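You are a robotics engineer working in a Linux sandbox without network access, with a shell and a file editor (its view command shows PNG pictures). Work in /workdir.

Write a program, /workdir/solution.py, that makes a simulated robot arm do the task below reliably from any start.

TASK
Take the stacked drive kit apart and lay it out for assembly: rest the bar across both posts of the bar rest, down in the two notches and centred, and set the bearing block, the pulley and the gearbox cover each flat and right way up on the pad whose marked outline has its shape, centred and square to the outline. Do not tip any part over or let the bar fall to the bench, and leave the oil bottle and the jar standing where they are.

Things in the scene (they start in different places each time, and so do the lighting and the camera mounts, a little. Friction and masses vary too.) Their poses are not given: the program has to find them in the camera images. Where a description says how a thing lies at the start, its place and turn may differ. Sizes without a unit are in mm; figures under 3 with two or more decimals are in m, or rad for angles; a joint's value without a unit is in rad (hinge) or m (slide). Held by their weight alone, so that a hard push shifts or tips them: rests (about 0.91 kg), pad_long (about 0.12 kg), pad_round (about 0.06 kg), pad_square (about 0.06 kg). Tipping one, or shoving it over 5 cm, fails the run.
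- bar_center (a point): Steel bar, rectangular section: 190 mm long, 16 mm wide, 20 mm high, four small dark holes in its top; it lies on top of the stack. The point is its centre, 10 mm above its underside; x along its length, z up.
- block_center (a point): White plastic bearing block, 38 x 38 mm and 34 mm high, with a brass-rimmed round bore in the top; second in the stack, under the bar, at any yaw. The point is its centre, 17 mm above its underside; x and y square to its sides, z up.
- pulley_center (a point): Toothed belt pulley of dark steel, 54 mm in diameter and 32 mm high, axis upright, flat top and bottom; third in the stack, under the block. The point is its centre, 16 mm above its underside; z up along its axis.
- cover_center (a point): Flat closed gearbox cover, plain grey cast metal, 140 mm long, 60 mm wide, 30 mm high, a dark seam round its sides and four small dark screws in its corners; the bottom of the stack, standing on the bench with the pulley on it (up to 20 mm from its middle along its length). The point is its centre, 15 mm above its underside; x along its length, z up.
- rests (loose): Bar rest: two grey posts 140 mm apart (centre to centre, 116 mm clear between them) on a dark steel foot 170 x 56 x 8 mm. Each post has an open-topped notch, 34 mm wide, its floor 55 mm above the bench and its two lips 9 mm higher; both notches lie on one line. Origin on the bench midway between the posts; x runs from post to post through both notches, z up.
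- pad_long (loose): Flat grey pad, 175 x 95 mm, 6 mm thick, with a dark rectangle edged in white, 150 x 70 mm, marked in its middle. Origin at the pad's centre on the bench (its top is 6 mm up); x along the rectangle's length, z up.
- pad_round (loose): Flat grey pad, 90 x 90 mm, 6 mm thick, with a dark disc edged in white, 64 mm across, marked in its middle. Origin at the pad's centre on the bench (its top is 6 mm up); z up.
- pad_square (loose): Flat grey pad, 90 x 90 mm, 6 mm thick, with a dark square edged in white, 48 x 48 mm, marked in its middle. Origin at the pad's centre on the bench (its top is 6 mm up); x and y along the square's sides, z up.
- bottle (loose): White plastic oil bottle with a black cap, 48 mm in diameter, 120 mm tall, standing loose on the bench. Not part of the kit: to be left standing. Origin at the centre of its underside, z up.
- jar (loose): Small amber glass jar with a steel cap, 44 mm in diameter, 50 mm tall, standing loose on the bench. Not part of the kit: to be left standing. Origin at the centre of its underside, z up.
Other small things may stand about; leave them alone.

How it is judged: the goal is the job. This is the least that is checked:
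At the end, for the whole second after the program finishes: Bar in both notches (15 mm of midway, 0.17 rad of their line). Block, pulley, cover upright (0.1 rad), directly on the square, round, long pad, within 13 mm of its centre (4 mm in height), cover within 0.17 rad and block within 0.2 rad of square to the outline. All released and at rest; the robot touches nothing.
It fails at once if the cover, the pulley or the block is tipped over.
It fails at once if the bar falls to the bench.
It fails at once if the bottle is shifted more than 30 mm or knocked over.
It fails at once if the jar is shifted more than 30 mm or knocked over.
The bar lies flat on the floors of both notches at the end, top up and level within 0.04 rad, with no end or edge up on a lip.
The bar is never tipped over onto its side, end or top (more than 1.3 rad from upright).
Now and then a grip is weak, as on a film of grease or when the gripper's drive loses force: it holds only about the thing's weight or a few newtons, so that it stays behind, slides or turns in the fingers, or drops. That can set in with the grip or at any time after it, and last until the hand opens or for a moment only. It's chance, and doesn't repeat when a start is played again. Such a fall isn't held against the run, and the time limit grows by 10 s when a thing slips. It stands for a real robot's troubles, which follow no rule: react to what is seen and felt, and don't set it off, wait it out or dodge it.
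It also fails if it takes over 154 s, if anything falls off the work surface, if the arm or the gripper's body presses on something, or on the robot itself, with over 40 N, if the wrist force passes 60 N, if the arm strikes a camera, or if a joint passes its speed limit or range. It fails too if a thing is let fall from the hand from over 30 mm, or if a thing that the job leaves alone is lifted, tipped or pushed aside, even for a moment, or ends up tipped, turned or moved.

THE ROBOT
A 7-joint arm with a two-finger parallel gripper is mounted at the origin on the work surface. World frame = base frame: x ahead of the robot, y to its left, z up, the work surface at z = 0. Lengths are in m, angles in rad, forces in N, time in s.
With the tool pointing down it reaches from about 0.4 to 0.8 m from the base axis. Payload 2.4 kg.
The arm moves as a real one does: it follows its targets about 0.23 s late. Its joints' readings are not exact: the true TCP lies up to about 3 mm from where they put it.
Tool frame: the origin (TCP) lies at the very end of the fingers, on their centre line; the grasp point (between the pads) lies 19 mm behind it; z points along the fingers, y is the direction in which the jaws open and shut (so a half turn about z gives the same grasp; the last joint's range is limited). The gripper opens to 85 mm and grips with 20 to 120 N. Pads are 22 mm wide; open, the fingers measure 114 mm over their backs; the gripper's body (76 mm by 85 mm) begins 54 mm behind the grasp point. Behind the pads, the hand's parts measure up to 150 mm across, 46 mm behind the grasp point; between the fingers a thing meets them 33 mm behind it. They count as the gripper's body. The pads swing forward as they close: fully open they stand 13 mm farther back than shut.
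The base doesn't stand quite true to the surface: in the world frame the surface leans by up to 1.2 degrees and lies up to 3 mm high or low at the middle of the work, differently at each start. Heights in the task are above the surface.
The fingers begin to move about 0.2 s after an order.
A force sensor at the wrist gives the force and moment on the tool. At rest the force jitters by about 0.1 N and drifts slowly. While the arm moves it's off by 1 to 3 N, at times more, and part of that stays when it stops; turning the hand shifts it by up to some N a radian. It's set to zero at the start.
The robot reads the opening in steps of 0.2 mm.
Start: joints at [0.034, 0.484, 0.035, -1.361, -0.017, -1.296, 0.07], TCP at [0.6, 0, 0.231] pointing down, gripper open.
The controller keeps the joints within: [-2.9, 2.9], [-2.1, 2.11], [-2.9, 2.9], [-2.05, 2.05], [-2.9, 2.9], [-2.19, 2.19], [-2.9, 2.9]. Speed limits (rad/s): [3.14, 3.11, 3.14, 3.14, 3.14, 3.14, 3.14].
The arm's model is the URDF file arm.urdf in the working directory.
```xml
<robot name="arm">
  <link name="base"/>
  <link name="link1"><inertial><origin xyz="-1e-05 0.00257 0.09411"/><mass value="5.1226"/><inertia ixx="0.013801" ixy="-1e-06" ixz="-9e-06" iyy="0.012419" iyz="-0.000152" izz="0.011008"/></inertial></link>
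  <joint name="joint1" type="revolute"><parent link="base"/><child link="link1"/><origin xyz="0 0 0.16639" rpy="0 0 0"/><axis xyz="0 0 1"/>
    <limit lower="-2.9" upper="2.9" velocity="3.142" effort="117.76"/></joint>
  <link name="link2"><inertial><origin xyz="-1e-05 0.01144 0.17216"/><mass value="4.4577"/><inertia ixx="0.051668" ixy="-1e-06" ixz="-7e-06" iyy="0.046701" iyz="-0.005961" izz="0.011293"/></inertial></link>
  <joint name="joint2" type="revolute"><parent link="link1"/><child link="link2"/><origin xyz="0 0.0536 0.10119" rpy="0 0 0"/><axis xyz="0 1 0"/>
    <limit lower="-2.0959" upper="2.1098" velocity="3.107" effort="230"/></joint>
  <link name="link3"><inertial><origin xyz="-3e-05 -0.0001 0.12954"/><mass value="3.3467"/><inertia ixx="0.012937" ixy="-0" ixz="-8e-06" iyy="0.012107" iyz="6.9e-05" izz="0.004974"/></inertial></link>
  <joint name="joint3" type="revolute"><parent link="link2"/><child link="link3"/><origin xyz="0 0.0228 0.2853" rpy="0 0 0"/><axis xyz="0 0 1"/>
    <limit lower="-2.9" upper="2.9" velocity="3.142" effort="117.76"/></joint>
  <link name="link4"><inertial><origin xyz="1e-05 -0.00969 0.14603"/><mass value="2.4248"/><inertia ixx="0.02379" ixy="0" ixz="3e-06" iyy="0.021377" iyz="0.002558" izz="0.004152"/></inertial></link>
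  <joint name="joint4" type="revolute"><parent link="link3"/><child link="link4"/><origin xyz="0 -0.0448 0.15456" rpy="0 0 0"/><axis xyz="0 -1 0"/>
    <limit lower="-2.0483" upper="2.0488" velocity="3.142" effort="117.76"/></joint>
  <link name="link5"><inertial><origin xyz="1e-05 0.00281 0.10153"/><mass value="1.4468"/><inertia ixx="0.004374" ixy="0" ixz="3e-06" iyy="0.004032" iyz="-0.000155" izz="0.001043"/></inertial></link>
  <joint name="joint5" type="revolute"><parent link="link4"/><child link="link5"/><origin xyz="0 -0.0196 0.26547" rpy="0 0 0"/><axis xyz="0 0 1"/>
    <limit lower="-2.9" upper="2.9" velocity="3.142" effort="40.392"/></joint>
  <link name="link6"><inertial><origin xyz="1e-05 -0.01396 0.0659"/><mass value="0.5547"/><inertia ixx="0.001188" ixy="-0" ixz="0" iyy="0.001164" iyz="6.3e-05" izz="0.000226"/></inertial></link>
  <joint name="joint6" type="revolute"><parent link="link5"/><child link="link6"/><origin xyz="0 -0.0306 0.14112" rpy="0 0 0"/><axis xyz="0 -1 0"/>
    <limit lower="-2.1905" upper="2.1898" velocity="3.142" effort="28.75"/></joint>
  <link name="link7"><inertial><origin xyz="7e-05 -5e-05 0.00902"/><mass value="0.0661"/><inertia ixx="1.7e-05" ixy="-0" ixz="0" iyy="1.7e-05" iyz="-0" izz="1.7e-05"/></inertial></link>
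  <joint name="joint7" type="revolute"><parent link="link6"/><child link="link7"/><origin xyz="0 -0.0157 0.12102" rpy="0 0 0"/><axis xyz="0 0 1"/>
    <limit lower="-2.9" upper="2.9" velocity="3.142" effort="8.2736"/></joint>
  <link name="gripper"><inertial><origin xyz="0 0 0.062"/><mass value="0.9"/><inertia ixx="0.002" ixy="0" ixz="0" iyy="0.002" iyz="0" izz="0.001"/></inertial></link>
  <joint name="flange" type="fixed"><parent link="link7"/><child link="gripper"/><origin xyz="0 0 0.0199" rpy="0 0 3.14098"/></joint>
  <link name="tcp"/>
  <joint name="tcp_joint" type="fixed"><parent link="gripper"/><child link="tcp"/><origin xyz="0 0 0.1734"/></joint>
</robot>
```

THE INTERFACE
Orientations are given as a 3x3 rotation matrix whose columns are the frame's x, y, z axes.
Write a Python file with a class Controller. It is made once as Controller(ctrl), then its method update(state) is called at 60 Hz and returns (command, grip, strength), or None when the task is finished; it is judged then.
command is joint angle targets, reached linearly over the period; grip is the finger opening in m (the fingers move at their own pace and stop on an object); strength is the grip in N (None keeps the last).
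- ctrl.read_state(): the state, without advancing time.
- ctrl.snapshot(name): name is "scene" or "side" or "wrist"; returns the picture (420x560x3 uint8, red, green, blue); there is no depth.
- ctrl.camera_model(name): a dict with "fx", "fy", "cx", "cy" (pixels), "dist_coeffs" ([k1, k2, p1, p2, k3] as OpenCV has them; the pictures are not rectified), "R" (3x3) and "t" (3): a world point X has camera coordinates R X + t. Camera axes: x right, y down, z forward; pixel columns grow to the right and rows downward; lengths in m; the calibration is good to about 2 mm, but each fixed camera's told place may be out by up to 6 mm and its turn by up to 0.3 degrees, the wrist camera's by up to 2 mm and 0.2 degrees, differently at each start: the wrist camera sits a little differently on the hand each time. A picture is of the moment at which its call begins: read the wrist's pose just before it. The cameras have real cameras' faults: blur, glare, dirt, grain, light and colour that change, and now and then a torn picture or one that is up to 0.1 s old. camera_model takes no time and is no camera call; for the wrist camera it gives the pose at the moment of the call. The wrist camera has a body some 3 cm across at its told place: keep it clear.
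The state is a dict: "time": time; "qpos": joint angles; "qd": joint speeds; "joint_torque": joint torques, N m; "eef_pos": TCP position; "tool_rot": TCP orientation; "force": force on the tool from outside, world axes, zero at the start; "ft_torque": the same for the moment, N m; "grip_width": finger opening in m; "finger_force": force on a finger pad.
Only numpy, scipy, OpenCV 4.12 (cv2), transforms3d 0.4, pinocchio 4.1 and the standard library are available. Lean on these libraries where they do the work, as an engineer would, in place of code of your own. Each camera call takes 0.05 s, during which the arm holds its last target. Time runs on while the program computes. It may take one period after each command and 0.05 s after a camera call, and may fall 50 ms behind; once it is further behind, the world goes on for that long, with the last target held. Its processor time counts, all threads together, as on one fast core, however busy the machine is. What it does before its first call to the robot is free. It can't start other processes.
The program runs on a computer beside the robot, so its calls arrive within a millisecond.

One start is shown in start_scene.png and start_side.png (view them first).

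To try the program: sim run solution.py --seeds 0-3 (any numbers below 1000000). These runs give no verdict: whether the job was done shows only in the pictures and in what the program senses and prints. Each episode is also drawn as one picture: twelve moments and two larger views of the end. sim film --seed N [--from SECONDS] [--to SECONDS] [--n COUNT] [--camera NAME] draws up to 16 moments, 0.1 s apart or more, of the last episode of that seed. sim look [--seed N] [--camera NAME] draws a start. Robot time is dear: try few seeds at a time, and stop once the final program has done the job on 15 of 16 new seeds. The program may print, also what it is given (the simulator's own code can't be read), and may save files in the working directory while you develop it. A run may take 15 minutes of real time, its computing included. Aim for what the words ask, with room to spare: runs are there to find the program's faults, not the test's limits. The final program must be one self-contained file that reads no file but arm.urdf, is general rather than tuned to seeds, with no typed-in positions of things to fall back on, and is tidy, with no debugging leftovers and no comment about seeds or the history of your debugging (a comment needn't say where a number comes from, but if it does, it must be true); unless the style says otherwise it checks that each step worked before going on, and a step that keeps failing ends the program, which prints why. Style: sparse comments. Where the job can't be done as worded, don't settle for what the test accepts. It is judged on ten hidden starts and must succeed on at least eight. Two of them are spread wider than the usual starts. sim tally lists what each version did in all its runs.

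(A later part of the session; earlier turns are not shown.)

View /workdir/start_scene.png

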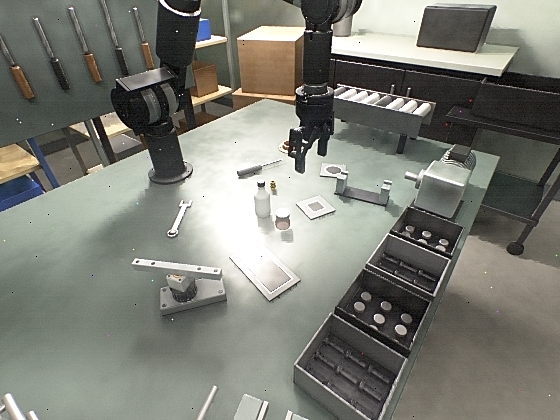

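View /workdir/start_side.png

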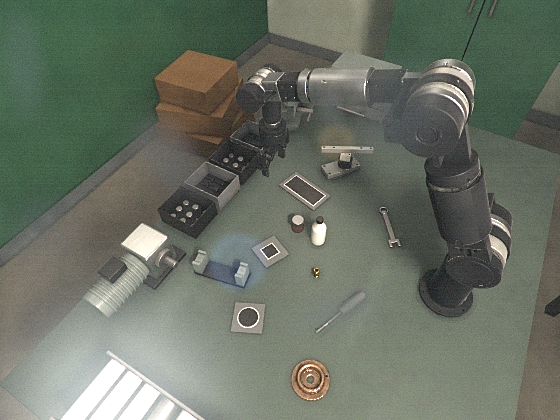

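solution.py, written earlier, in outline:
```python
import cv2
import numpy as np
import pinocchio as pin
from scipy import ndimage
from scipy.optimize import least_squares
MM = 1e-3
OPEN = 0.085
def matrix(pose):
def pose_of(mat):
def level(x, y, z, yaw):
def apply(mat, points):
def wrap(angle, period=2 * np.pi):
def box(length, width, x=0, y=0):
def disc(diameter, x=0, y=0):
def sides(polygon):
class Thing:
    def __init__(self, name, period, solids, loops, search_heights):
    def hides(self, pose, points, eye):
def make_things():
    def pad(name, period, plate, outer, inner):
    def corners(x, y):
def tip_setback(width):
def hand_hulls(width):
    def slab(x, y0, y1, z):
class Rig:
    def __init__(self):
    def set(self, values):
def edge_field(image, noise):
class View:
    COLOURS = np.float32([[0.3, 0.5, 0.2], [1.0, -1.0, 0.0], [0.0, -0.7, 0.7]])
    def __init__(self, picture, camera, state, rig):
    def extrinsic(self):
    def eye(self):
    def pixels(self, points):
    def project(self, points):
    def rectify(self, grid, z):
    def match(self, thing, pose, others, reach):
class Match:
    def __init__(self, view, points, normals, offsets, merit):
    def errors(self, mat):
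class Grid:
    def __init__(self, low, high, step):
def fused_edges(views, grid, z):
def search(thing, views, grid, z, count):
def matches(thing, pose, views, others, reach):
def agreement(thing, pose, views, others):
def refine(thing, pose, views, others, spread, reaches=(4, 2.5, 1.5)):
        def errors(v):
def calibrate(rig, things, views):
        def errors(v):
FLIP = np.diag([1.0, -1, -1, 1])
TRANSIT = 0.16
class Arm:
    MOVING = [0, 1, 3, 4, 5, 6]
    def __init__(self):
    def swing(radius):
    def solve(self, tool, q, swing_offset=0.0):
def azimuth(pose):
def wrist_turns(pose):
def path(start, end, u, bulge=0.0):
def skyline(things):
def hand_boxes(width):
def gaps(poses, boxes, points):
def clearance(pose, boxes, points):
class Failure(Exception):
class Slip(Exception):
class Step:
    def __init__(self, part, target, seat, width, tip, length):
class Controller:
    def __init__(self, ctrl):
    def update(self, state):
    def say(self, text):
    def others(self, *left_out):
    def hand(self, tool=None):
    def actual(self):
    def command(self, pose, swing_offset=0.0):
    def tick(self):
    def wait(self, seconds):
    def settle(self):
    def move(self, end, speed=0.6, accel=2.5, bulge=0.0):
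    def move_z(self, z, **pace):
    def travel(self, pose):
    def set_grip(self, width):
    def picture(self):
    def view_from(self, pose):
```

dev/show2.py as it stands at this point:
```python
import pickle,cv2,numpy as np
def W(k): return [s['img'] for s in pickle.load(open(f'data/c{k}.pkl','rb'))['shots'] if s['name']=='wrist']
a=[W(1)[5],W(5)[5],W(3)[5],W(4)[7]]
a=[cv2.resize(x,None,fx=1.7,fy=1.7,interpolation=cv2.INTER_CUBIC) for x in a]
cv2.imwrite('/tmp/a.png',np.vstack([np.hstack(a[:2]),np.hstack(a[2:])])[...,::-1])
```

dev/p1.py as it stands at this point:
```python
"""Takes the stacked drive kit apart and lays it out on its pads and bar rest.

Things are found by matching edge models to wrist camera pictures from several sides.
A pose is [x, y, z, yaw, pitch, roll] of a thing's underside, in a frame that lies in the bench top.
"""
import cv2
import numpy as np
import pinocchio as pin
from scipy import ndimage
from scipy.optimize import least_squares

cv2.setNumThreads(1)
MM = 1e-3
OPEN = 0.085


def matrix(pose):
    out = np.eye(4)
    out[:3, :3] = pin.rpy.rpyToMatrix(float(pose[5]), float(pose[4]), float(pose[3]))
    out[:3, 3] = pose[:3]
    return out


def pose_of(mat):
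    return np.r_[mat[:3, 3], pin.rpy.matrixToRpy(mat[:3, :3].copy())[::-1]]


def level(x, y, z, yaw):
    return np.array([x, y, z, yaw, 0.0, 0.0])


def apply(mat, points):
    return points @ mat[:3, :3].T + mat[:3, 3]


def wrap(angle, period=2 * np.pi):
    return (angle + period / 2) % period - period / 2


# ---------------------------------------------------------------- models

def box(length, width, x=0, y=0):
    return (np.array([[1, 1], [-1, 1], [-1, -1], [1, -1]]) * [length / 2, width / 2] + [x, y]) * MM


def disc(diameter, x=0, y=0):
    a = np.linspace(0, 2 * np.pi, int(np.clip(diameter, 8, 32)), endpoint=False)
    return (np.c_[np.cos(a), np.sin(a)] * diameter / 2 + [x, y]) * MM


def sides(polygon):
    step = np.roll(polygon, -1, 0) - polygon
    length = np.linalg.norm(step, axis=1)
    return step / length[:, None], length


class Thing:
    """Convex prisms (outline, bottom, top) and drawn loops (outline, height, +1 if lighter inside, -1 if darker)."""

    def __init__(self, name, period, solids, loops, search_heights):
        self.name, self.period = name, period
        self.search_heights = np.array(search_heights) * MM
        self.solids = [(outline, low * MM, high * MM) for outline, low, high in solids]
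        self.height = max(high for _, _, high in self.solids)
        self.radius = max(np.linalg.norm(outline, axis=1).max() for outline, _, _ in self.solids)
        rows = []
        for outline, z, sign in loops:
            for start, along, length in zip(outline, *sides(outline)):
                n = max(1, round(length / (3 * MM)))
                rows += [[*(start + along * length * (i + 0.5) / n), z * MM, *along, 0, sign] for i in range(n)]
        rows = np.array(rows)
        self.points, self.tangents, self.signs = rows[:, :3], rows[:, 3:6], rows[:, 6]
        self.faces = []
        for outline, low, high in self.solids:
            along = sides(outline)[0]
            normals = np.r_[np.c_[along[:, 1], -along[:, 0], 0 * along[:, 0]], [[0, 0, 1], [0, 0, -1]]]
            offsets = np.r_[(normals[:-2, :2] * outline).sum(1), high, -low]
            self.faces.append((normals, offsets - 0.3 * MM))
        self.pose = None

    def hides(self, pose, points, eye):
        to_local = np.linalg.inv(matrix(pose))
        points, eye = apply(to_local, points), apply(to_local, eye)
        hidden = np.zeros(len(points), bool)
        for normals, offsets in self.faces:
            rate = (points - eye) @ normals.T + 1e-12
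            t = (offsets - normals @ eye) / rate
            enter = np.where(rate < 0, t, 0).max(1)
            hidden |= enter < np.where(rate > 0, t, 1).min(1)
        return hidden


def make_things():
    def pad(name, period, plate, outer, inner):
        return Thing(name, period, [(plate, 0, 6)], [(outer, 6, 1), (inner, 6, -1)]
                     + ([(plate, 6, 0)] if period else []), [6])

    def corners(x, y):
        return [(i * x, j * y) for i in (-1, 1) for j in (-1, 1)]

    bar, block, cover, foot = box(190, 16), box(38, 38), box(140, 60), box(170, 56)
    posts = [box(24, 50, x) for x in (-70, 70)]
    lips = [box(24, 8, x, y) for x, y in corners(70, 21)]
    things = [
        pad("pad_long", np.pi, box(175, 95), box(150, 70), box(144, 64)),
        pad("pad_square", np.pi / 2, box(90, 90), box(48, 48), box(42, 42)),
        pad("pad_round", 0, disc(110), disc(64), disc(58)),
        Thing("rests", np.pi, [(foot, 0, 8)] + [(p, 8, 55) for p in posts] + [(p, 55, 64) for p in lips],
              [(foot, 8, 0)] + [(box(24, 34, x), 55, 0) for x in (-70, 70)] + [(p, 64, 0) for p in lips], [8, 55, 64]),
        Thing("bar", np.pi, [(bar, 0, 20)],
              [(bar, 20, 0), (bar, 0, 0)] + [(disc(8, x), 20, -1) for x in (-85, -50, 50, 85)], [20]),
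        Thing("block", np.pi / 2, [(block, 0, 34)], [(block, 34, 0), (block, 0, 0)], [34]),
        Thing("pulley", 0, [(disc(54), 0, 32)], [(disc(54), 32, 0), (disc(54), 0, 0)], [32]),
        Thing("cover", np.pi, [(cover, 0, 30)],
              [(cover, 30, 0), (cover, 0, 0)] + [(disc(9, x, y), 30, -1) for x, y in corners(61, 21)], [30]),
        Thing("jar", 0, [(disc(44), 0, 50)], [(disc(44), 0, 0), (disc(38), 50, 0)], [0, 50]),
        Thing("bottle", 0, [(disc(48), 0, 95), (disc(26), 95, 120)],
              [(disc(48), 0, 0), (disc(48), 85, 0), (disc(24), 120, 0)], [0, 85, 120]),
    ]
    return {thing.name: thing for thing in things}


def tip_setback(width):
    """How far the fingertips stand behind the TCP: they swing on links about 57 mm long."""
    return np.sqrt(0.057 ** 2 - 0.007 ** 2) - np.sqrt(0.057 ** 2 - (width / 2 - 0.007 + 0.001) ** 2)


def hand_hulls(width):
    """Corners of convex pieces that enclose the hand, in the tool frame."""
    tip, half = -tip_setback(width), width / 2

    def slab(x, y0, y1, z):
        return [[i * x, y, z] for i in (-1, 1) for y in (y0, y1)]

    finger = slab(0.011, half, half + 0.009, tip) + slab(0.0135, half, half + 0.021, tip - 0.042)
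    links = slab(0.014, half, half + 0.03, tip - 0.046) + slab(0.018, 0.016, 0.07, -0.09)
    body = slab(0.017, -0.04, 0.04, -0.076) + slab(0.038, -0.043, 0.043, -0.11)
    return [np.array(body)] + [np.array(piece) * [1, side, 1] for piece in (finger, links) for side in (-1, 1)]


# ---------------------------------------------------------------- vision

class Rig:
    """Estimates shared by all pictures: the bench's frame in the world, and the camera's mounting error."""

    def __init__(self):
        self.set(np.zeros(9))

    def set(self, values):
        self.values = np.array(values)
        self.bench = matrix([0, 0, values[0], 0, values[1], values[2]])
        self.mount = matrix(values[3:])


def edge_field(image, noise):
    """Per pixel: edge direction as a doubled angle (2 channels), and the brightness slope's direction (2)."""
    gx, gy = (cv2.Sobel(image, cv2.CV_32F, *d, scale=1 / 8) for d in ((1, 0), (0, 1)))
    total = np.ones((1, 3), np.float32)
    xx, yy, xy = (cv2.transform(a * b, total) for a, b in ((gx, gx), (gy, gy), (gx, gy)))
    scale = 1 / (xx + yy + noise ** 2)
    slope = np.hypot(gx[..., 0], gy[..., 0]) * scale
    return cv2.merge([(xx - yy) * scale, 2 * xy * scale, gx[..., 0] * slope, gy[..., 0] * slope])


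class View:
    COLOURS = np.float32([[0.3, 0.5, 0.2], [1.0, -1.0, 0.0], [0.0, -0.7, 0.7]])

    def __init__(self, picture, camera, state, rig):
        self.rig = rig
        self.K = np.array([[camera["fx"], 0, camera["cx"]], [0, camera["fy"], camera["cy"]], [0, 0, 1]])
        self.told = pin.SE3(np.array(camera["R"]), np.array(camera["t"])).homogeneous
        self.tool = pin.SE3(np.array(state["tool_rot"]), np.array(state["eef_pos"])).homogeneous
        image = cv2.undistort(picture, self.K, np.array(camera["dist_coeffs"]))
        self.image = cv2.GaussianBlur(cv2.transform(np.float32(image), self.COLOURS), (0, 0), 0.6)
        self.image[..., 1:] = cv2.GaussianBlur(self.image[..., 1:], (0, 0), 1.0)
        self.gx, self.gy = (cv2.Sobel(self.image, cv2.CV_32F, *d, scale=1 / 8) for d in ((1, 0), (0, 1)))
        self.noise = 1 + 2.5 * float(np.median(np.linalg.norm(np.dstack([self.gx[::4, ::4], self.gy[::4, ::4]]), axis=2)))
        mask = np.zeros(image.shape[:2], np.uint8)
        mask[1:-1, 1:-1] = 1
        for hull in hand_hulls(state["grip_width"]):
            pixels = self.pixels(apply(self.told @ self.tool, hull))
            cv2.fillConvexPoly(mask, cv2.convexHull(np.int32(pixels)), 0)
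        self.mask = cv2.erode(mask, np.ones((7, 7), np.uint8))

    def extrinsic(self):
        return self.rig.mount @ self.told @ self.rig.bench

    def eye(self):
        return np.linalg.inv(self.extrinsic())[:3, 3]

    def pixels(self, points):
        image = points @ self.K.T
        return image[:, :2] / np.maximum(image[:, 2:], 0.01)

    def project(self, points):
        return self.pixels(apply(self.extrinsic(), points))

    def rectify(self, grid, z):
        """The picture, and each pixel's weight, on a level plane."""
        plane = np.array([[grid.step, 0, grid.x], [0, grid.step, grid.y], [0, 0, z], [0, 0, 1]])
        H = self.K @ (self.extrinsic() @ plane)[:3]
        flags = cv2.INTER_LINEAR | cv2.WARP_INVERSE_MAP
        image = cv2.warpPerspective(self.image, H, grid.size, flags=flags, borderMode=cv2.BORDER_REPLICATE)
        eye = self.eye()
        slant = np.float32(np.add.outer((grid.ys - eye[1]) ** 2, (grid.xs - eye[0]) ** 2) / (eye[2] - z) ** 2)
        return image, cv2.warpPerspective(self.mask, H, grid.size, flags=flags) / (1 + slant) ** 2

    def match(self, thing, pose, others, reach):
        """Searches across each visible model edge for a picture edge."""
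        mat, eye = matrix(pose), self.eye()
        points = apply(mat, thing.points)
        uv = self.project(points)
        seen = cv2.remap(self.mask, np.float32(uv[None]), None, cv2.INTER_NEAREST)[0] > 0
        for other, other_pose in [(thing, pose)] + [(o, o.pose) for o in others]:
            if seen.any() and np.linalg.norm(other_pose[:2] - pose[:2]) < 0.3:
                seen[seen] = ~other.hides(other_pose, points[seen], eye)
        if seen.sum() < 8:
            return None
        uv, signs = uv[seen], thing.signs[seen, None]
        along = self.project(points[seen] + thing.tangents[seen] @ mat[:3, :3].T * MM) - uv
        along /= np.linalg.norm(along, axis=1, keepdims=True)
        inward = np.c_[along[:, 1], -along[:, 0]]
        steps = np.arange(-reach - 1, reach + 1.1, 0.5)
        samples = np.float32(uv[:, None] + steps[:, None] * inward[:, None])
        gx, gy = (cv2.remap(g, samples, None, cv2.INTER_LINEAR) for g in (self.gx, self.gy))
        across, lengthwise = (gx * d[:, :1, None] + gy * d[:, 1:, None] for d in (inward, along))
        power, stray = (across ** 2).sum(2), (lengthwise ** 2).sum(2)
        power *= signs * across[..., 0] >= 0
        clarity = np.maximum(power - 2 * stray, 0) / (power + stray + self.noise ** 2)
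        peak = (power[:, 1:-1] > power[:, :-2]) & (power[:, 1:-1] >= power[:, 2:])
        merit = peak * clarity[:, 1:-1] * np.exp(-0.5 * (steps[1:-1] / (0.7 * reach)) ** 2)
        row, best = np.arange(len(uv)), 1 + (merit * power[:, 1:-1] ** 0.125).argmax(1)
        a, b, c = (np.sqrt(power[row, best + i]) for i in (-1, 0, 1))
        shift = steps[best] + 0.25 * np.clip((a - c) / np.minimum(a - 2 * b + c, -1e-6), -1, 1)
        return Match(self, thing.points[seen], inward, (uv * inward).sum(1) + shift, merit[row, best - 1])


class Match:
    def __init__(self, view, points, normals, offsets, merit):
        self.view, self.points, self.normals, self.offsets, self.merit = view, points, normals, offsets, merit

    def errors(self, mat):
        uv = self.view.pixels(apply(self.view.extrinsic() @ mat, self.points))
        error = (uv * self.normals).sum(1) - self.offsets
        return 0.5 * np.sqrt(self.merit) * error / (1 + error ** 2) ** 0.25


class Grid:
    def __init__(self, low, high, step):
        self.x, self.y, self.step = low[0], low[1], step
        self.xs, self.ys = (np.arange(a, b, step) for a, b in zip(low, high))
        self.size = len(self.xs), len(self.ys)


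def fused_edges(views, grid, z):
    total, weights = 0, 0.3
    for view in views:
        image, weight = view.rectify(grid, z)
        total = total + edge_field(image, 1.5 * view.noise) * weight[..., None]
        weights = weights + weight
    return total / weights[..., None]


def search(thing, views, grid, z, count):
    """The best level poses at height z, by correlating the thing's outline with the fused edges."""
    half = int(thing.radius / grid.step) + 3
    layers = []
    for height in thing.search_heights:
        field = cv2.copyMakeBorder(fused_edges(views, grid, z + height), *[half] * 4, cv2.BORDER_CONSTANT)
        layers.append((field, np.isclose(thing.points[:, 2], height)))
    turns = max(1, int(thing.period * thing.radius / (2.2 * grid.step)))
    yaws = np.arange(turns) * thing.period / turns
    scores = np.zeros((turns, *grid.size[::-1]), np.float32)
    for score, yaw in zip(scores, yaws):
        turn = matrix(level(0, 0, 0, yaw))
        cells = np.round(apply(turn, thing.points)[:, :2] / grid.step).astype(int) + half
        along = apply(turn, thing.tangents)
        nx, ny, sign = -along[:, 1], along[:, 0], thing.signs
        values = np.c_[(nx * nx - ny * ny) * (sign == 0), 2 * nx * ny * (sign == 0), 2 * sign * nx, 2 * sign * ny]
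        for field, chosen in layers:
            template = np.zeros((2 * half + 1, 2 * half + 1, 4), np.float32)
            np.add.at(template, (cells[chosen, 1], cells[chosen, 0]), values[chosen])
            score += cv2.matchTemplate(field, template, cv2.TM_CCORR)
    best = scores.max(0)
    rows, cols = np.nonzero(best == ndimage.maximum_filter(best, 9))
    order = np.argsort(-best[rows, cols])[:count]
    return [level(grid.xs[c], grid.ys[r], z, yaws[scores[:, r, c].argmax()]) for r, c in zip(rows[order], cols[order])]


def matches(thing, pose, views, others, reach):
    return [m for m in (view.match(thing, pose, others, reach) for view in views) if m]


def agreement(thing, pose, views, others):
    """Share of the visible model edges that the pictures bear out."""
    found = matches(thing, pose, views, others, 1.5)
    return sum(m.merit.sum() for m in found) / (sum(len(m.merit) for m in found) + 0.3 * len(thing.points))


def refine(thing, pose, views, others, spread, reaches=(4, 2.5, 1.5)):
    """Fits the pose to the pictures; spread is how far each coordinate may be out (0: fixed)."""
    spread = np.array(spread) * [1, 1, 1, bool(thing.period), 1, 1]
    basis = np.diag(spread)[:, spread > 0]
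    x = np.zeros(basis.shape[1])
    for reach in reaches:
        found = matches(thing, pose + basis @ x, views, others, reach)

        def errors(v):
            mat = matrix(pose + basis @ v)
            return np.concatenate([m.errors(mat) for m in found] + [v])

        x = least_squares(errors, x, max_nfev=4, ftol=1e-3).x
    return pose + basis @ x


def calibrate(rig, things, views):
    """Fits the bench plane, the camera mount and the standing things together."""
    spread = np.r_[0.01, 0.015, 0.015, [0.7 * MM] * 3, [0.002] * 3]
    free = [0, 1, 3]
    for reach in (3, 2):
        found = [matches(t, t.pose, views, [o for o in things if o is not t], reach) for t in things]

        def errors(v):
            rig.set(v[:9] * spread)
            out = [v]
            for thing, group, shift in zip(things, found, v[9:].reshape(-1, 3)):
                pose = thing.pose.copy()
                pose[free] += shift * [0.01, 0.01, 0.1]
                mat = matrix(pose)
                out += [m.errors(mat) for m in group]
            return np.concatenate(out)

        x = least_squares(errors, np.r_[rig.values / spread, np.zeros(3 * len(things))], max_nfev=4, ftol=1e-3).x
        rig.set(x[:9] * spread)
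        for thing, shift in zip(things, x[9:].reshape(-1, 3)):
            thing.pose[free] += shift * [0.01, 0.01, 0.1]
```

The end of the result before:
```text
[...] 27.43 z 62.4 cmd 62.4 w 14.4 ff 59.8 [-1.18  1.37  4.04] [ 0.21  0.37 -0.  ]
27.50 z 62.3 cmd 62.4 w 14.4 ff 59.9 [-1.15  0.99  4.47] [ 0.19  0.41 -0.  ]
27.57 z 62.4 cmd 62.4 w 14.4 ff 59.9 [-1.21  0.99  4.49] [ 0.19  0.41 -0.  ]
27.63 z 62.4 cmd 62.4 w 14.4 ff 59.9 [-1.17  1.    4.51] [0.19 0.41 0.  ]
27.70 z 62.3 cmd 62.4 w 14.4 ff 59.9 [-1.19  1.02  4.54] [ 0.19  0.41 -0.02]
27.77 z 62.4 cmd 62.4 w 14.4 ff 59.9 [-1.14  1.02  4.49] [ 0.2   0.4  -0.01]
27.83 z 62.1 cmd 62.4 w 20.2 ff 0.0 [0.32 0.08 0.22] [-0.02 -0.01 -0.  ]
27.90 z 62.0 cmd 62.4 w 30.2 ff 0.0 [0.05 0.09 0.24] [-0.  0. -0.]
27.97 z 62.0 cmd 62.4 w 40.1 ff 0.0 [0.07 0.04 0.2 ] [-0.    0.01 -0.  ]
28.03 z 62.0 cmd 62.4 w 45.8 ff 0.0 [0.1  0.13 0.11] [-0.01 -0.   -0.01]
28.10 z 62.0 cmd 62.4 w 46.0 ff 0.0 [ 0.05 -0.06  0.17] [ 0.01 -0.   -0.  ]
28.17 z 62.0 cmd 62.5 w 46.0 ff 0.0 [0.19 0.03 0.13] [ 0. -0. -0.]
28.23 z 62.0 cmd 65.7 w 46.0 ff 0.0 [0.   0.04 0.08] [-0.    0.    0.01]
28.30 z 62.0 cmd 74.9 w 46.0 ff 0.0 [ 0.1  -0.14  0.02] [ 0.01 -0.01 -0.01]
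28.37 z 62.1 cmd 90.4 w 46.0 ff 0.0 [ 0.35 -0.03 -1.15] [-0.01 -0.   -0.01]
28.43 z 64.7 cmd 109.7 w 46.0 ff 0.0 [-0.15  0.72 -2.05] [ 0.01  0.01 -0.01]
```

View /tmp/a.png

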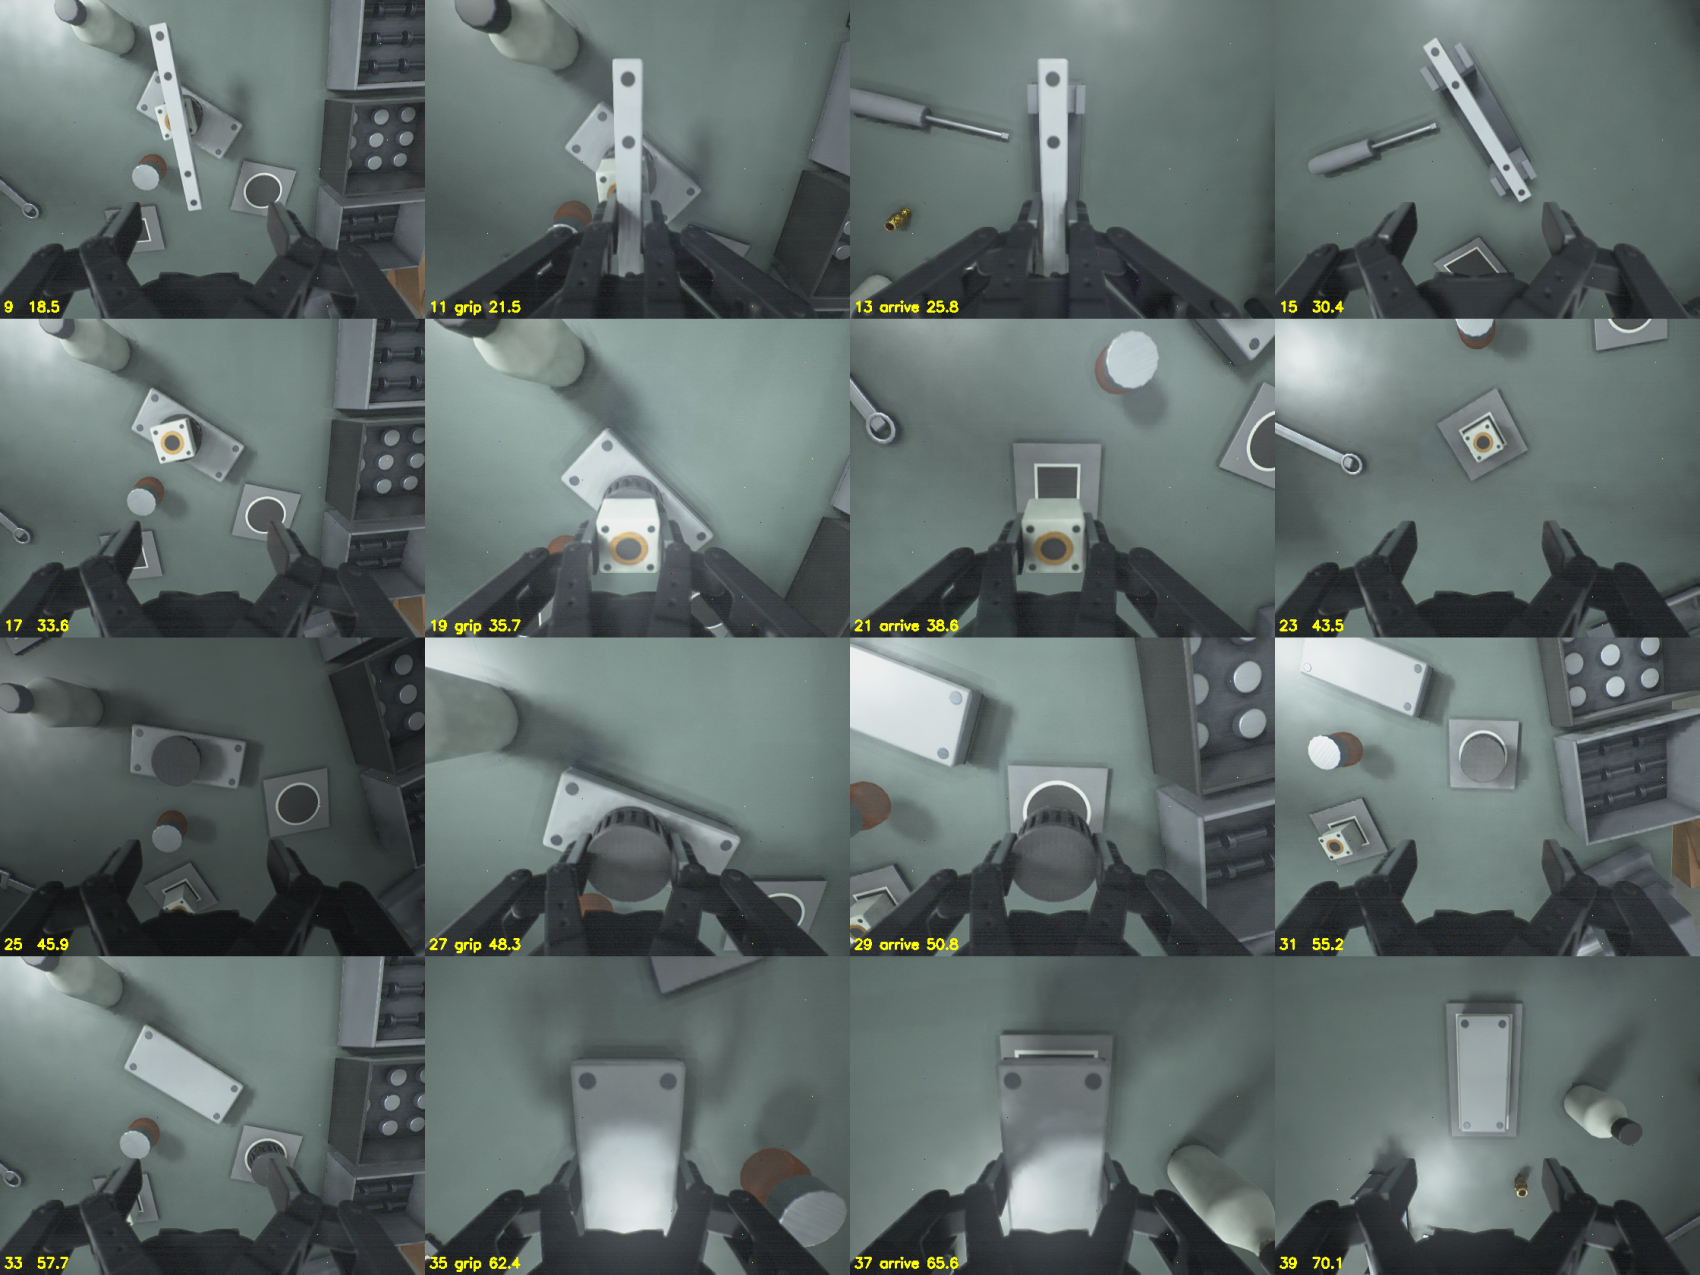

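```bash
cd /workdir; cat > dev/geo2.py <<'E'
import sys,pickle; sys.path.insert(0,'.')
from solution import *
def patch(f,i,name,z,half,pose=None):
    S=pickle.load(open(f,'rb'))['shots']; s=S[i]; rig=Rig(); rig.set(s['rig']); v=View(s['img'],s['cam'],s['st'],rig)
    pose=S[i if pose is None else pose]['poses'][name]
    r=half/400; u,w=np.meshgrid(np.arange(-400,400)*r,np.arange(200,-200,-1)*r)
    uv=v.project(apply(matrix(pose),np.c_[u.ravel(),w.ravel(),np.full(u.size,z)])).reshape(400,800,2).astype('f4')
    im=cv2.remap(cv2.undistort(s['img'],v.K,s['cam']['dist_coeffs']),uv,None,cv2.INTER_CUBIC)
    for k in range(-80,81,10):
        c=int(400+k*1e-3/r)
        if 0<=c<800: im[::5,c]=(255,0,0); cv2.putText(im,str(k),(c,12),0,.4,(255,255,0))
        c=int(200+k*1e-3/r)
        if 0<=c<400: im[c,::5]=(255,0,0)
    return im
o=[patch('data/e1.pkl',18,'block',.034,.05),patch('data/e2.pkl',26,'pulley',.032,.07),patch('data/e1.pkl',33,'cover',.03,.08,34),patch('data/e2.pkl',34,'cover',.03,.08),patch('data/e7.pkl',32,'cover',.03,.08,34),patch('data/e1.pkl',39,'bottle',.12,.06)]
cv2.imwrite('/tmp/a.png',np.vstack([np.hstack(o[:2]),np.hstack(o[2:4]),np.hstack(o[4:])])[...,::-1])
for k in (1,2,7,8):
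    L=pickle.load(open(f'data/e{k}.pkl','rb'))['log']
    for n in ('bar','block','pulley','cover'):
        a=np.array([[l[0]['finger_force'],l[0]['grip_width']*1e3,l[0]['force'][2]] for l in L if l[3]==n]); print(k,n,a.min(0).round(1),np.median(a,0).round(1),a.max(0).round(1))
E
python dev/geo2.py
```

View /tmp/a.png

```text
1 bar [59.4 14.4 -4.7] [59.5 14.4 -1.9] [61.1 14.4 10.8]
1 block [60.  37.1 -3.8] [60.1 37.1 -1.1] [61.5 37.1 11.5]
1 pulley [62.9 52.5 -4.8] [63.1 52.5 -2.8] [64.3 52.5 13.2]
1 cover [68.7 58.8 -6.3] [68.8 58.8 -3.3] [70.7 58.9 12. ]
2 bar [60.6 14.4 -4.1] [60.6 14.4 -2. ] [62.7 14.4 13.6]
2 block [60.1 37.1 -4.6] [60.1 37.1 -1.1] [61.3 37.1  8.5]
2 pulley [63.  52.5 -5.3] [63.1 52.5 -2.8] [64.7 52.5 13.4]
2 cover [69.7 58.8 -6.4] [69.7 58.8 -4.1] [71.5 58.8 10.5]
7 bar [59.5 14.2 -5.3] [59.5 14.2 -2.1] [61.2 14.2 11.3]
7 block [59.9 37.  -4.2] [59.9 37.  -1. ] [61.4 37.  11.7]
7 pulley [52.7 52.3 -5. ] [53.3 52.6 -3. ] [63.5 52.6 14.9]
7 cover [65.2 58.8 -7. ] [65.2 58.8 -4.5] [67.4 58.8 13.2]
8 bar [59.  14.4 -4.9] [59.  14.4 -2.3] [61.3 14.4 15.8]
8 block [60.1 37.  -2.9] [60.1 37.  -1.2] [62.2 37.  15.6]
8 pulley [61.1 52.3 -4.7] [63.  52.3 -2.3] [63.8 52.5 17.7]
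8 cover [64.5 58.9 -5.3] [65.  58.9 -3.1] [66.4 58.9 13.5]
```

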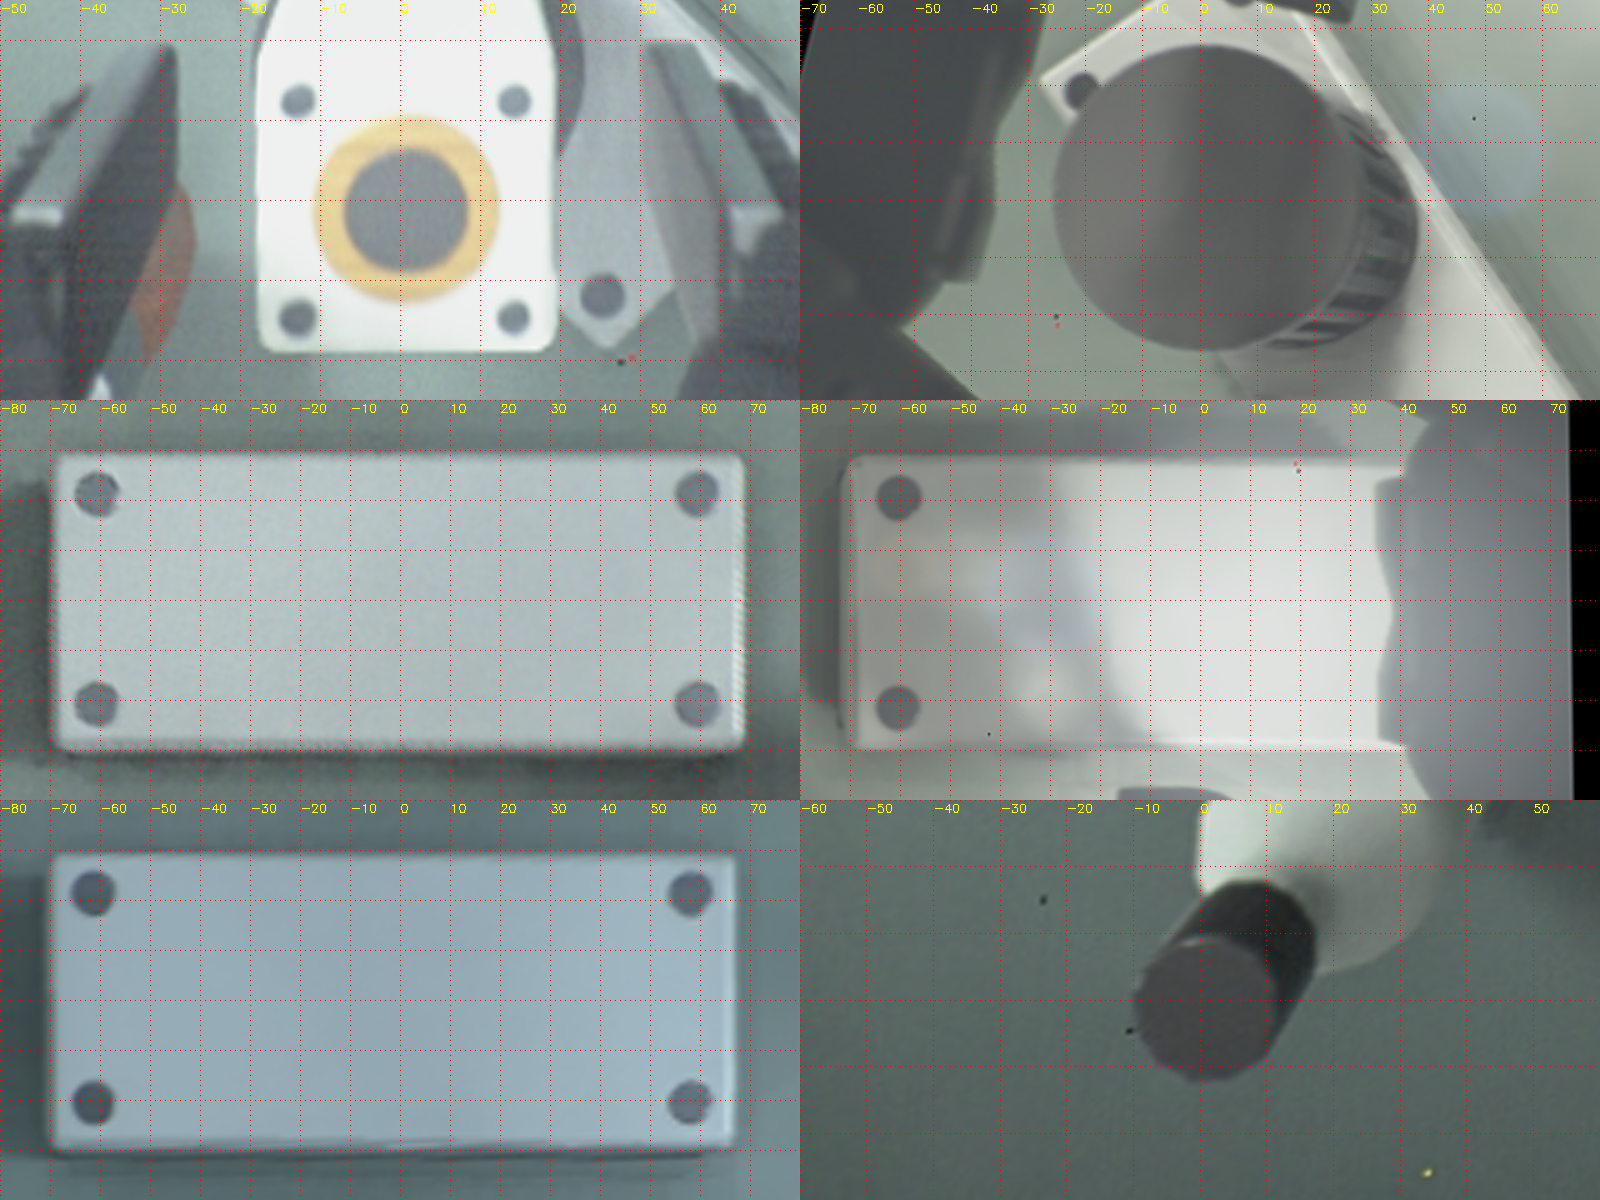

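```bash
cd /workdir; python - <<'E'
s=open('dev/p1.py').read()
def rep(a,b):
    global s
    assert s.count(a)==1,a
    s=s.replace(a,b)
rep('''    """Convex prisms (outline, bottom, top) and drawn loops (outline, height, +1 if lighter inside, -1 if darker)."""

    def __init__(self, name, period, solids, loops, search_heights):''','''    """An edge model, in mm. period: the turn after which it looks the same, 0 if round.

    solids: convex prisms (outline, bottom, top). uprights: upright edges (x, y, bottom, top).
    loops: level edges (outline, height, 1 if lighter inside / -1 if darker / 0 if either).
    """

    def __init__(self, name, period, solids, loops, search_heights, uprights=()):''')
rep('''        rows = np.array(rows)
''','''        rows += [[x * MM, y * MM, z * MM, 0, 0, 1, 0] for x, y, low, high in uprights for z in np.arange(low + 2.5, high, 5)]
        rows = np.array(rows)
''')
a=s.index('        Thing("rests"'); b=s.index('    ]\n    return {thing.name')
s=s[:a]+'''        Thing("rests", np.pi, [(foot, 0, 8)] + [(p, 8, 55) for p in posts] + [(p, 55, 64) for p in lips],
              [(foot, 8, 0)] + [(box(24, 34, x), 55, 0) for x in (-70, 70)] + [(p, 64, 0) for p in lips], [8, 64],
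              [(x, y, 8, 64) for x, y in corners(58, 25) + corners(82, 25)]),
        Thing("bar", np.pi, [(bar, 0, 20)],
              [(bar, 20, 0), (bar, 0, 0)] + [(disc(8, x), 20, -1) for x in (-85, -50, 50, 85)], [20]),
        Thing("block", np.pi / 2, [(block, 0, 34)],
              [(box(37.5, 37.5), 34, 0), (block, 0, 0), (disc(23), 34, 0), (disc(15.5), 34, -1)]
              + [(disc(4.5, x, y), 34, -1) for x, y in corners(13.5, 13.5)], [34]),
        Thing("pulley", 0, [(disc(54), 0, 32)], [(disc(54), 32, 0), (disc(54), 0, 0)], [32], flanks(54, 32)),
        Thing("cover", np.pi, [(cover, 0, 30)], [(box(138, 58.5), 30, 0), (cover, 0, 0)]
              + [(disc(9, x, y), 30, -1) for x, y in corners(60, 21)], [30]),
        Thing("jar", 0, [(disc(44), 0, 50)], [(disc(44), 0, 0), (disc(38), 50, 0)], [0, 50], flanks(44, 35)),
        Thing("bottle", 0, [(disc(48), 0, 85), (disc(36), 85, 98), (disc(22), 98, 120)],
              [(disc(48), 0, 0), (disc(48), 85, 0), (disc(22), 104, -1), (disc(22), 120, 0)], [0, 85, 120],
              flanks(48, 85)),
'''+s[b:]
rep('''    bar, block, cover, foot =''','''    def flanks(diameter, height):
        return [(0, side * diameter / 2, 0, height) for side in (-1, 1)]

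    bar, block, cover, foot =''')
rep('''        points = apply(mat, thing.points)
        uv = self.project(points)''','''        local, tangents = thing.points, thing.tangents
        if not thing.period:
            facing = matrix(level(0, 0, 0, azimuth(apply(np.linalg.inv(mat), eye))))
            local, tangents = apply(facing, local), apply(facing, tangents)
        points = apply(mat, local)
        uv = self.project(points)''')
rep("thing.tangents[seen] @","tangents[seen] @")
rep("Match(self, thing.points[seen],","Match(self, local[seen],")
rep("        along /= np.linalg.norm(along, axis=1, keepdims=True)","        along /= np.linalg.norm(along, axis=1, keepdims=True) + 1e-9")
rep('''def wrap(angle''','''def azimuth(point):
    return np.arctan2(point[..., 1], point[..., 0])


def radius(point):
    return np.hypot(point[..., 0], point[..., 1])


def tilt(pose):
    return np.hypot(pose[4], pose[5])


def compose(pose, step):
    """The pose after a step in its own frame, with the yaw left unwrapped."""
    out = pose_of(matrix(pose) @ matrix(step))
    out[3] = pose[3] + step[3] + wrap(out[3] - pose[3] - step[3])
    return out


def inverse(pose):
    return pose_of(np.linalg.inv(matrix(pose)))


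def wrap(angle''')
a=s.index('def refine'); b=s.index('def calibrate')
s=s[:a]+'''def refine(thing, pose, views, others, spread):
    """Fits the pose to the pictures; spread is how far it may be out along and about its own axes (0: fixed)."""
    spread = np.array(spread) * [1, 1, 1, bool(thing.period), 1, 1]
    basis = np.diag(spread)[:, spread > 0]
    x, start = np.zeros(basis.shape[1]), matrix(pose)
    for reach in (5, 3, 1.5):
        found = matches(thing, compose(pose, basis @ x), views, others, reach)

        def errors(v):
            mat = start @ matrix(basis @ v)
            return np.concatenate([m.errors(mat) for m in found] + [v])

        x = least_squares(errors, x, max_nfev=4, ftol=1e-3).x
    return compose(pose, basis @ x)


def fits(thing, starts, views, others, spread):
    """(agreement, pose) for each start, best first."""
    poses = [refine(thing, start, views, others, spread) for start in starts]
    return sorted(((agreement(thing, pose, views, others), pose) for pose in poses), key=lambda fit: -fit[0])


'''+s[b:]
rep("    return np.sqrt(0.057 ** 2 - 0.007 ** 2) - np.sqrt(0.057 ** 2 - (width / 2 - 0.007 + 0.001) ** 2)","    return 0.0565 - np.sqrt(0.057 ** 2 - (width / 2 - 0.006) ** 2)")
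rep('"""How far the fingertips stand behind the TCP: they swing on links about 57 mm long."""','"""How far the fingertips stand behind the TCP: an arc from none when shut to 13 mm when open."""')
rep("from scipy.optimize import least_squares\n","from scipy.optimize import least_squares\nfrom scipy.spatial import ConvexHull\n")
open('dev/p1.py','w').write(s)
E
cat > dev/t2.py <<'E'
import sys,pickle,time; sys.path.insert(0,'dev')
from p1 import *
np.set_printoptions(precision=1,suppress=True,linewidth=150)
FLIP = np.diag([1.0, -1, -1, 1])
for k in (1,2,7,8):
    S=pickle.load(open(f'data/e{k}.pkl','rb'))['shots']; T=make_things(); rig=Rig(); rig.set(S[-1]['rig'])
    V=[View(s['img'],s['cam'],s['st'],rig) for s in S[:8]]
    for n in T: T[n].pose=S[8]['poses'][n]
    print(k,{n:round(float(agreement(t,t.pose,V,[o for o in T.values() if o is not t])),2) for n,t in T.items()})
    for j,(n,tip,w) in enumerate((('bar',4,16),('block',6,38),('pulley',6,54),('cover',6,60))):
        t=T[n]; b=8+8*j
        for m in T: T[m].pose=S[b+2]['poses'][m]
        V=[View(s['img'],s['cam'],s['st'],rig) for s in S[b:b+2]]; o=[x for x in T.values() if x is not t]
        a,p=fits(t,[t.pose],V,o,[.005,.005,.005,.1,.1,.1])[0]; print(n,'  look %.2f'%a,1000*(p-t.pose))
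        g=level(0,0,tip_setback(w*MM)-tip*MM,0)
        for i in range(b+3,b+7):
            v=View(S[i]['img'],S[i]['cam'],S[i]['st'],rig); h=pose_of(np.linalg.inv(rig.bench)@v.tool@FLIP)
            a,p=fits(t,[compose(h,g)],[v],[],[.004,.002,.004,.01,.05,0] if i==b+3 else [.004,.0003,.004,0,.1,0])[0]; r=compose(inverse(h),p); r[3]=wrap(r[3])
            print('     %7s %.2f'%(S[i]['tag'],a),1000*(r-g))
            if i==b+3: g=r
E
OMP_NUM_THREADS=1 python dev/t2.py
```

```text
1 {'pad_long': 0.8, 'pad_square': 0.77, 'pad_round': 0.82, 'rests': 0.54, 'bar': 0.71, 'block': 0.12, 'pulley': 0.21, 'cover': 0.56, 'jar': 0.66, 'bottle': 0.39}
bar   look 0.70 [  0.2   0.1  -0.7  -0.3  -5.3 -10.8]
        grip 0.36 [ -0.2   0.4  -0.2   1.3 -11.2  -0. ]
        lift 0.35 [  0.2  -0.   -0.7   0.  -12.3  -0. ]
      arrive 0.38 [ 0.2 -0.2  0.   0.  -7.7  0. ]
        near 0.39 [ 0.  -0.2  0.   0.  -1.  -0. ]
block   look 0.62 [ 0.4 -0.4 -0.6 -1.9  0.7  3.6]
        grip 0.39 [-2.1 -0.2 -0.2  1.  23.9 -0. ]
        lift 0.38 [0.4 0.  0.8 0.  5.3 0. ]
      arrive 0.38 [ 0.7  0.   1.3  0.  10.8  0. ]
        near 0.40 [ 0.4  0.1  0.5  0.  -1.7  0. ]
pulley   look 0.43 [ -0.1  -1.   -0.4   0.    1.  -41.5]
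        grip 0.42 [-0.8 -0.1 -1.1 -0.   1.6  0. ]
        lift 0.41 [-0.  -0.  -0.1  0.   1.2  0. ]
      arrive 0.33 [-0.9 -0.  -0.7 -0.  14.   0. ]
        near 0.28 [  0.6  -0.    0.2   0.  -12.    0. ]
cover   look 0.64 [-1.2 -2.1 -0.3  0.1  5.6 90.4]
        grip 0.34 [ 0.9 -0.2  0.1  1.8 -7.4 -0. ]
        lift 0.28 [ 0.  -0.   0.1  0.  -2.1  0. ]
      arrive 0.28 [  0.8   0.   -0.6   0.  -19.2   0. ]
        near 0.30 [  0.4   0.   -0.5   0.  -10.1  -0. ]
2 {'pad_long': 0.79, 'pad_square': 0.77, 'pad_round': 0.79, 'rests': 0.55, 'bar': 0.69, 'block': 0.18, 'pulley': 0.52, 'cover': 0.54, 'jar': 0.68, 'bottle': 0.39}
bar   look 0.67 [  0.1  -0.4  -0.3  -0.1  -5.9 -23. ]
        grip 0.37 [  0.4  -0.    0.1  -0.1 -10.3   0. ]
        lift 0.35 [  0.2  -0.   -1.    0.  -10.6   0. ]
      arrive 0.38 [ 0.  -0.  -0.4  0.  -2.8  0. ]
        near 0.40 [ 0.  -0.  -0.4  0.  -5.1  0. ]
block   look 0.67 [-0.4 -0.5 -0.1  8.9 12.4  9. ]
        grip 0.43 [-1.3 -0.4 -1.4  1.9 19.  -0. ]
        lift 0.47 [ 0.1  0.  -0.7  0.  -9.3 -0. ]
      arrive 0.43 [  0.4  -0.   -0.4   0.  -15.3   0. ]
        near 0.40 [ 0.1 -0.  -0.3  0.  -6.7 -0. ]
pulley   look 0.53 [-0.7  0.  -0.5  0.  25.5 -2.1]
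        grip 0.40 [-0.3 -0.5 -1.5  0.   6.   0. ]
        lift 0.41 [-0.   0.  -0.   0.  -0.1 -0. ]
      arrive 0.36 [-0.5 -0.  -0.4  0.   9.3  0. ]
        near 0.45 [  1.1  -0.1   0.7   0.  -18.5   0. ]
cover   look 0.62 [ 0.  -0.5 -1.  -6.9 -5.9 22. ]
        grip 0.33 [-0.3 -0.7  0.1  1.3  2.5 -0. ]
        lift 0.32 [-0.1 -0.   0.5  0.   4.3  0. ]
      arrive 0.34 [ 0.7  0.   0.2  0.  -4.   0. ]
        near 0.36 [ 0.5  0.1 -0.1  0.  -2.  -0. ]
7 {'pad_long': 0.79, 'pad_square': 0.8, 'pad_round': 0.8, 'rests': 0.62, 'bar': 0.72, 'block': 0.12, 'pulley': 0.21, 'cover': 0.55, 'jar': 0.68, 'bottle': 0.42}
bar   look 0.65 [  0.6  -0.1  -2.   -1.8  -4.4 -39.6]
        grip 0.35 [-0.  -0.4 -0.5  1.1  5.8  0. ]
        lift 0.34 [-0.  -0.  -0.2  0.   1.2  0. ]
      arrive 0.40 [-0.   0.1  0.6  0.  -6.1 -0. ]
        near 0.40 [-0.1  0.1  0.3  0.  -4.4  0. ]
block   look 0.65 [-0.6  0.1 -1.8 -0.1 -7.6 13.3]
        grip 0.41 [-0.5 -0.3 -1.8  3.2 30.3 -0. ]
        lift 0.42 [ 0.5 -0.   0.5  0.   6.3  0. ]
      arrive 0.46 [  0.5  -0.   -0.6   0.  -20.2  -0. ]
        near 0.48 [  0.3  -0.   -0.7   0.  -17.1  -0. ]
pulley   look 0.58 [ 0.   0.1 -0.1  0.  -0.3  1.2]
        grip 0.45 [-0.5 -0.3 -2.1  0.  24.1 -0. ]
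        lift 0.41 [-0.1  0.   0.   0.   2.4  0. ]
      arrive 0.35 [-0.3 -0.  -0.1  0.   7.6 -0. ]
        near 0.42 [  1.3  -0.2   0.9   0.  -16.7  -0. ]
cover   look 0.69 [ -1.   -0.6  -2.6   0.3  -1.2 -20.9]
        grip 0.41 [-0.7 -0.3 -0.9  2.1 15.2  0. ]
        lift 0.38 [ 0.3 -0.   0.1  0.  -5.   0. ]
      arrive 0.37 [  0.5  -0.   -0.3   0.  -13.1  -0. ]
        near 0.36 [ 0.   0.1 -0.9  0.  -4.3  0. ]
8 {'pad_long': 0.8, 'pad_square': 0.78, 'pad_round': 0.84, 'rests': 0.57, 'bar': 0.72, 'block': 0.29, 'pulley': 0.56, 'cover': 0.53, 'jar': 0.66, 'bottle': 0.35}
bar   look 0.64 [-0.1 -0.  -1.3  0.1  1.7 -3.2]
        grip 0.34 [ 0.2 -0.6 -0.4  0.9  3.2  0. ]
        lift 0.32 [-0.1 -0.  -0.2  0.   2.9  0. ]
      arrive 0.31 [  0.1   0.3   0.5   0.  -21.3  -0. ]
        near 0.34 [  0.2   0.4   0.4   0.  -22.4  -0. ]
block   look 0.66 [ 0.5  0.9 -0.6  3.8 -9.1  5.7]
        grip 0.41 [-0.4 -0.2 -0.9  1.1 30.5  0. ]
        lift 0.43 [ 0.3 -0.   0.8  0.  15.4  0. ]
      arrive 0.43 [ 0.2 -0.1 -0.2 -0.  -6.6  0. ]
        near 0.44 [ 0.1 -0.1 -0.   0.  -3.5 -0. ]
pulley   look 0.58 [-0.2  0.  -0.2  0.  10.5 -0.2]
        grip 0.48 [-0.6 -0.5 -1.8  0.  11.5  0. ]
        lift 0.44 [ 0.1  0.   0.   0.  -3.2  0. ]
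      arrive 0.34 [-0.3 -0.  -0.4  0.   6.9 -0. ]
        near 0.45 [  1.2   0.    0.5   0.  -16.3  -0. ]
cover   look 0.61 [  0.7  -0.6  -1.4  -8.4  -9.9 -37.2]
        grip 0.35 [-0.3 -0.7  0.5  1.2 10.2 -0. ]
        lift 0.35 [ 0.2 -0.   0.5  0.   4.7 -0. ]
      arrive 0.33 [  0.7   0.   -0.6   0.  -21.2  -0. ]
        near 0.35 [  0.3   0.   -0.6   0.  -11.6  -0. ]
```

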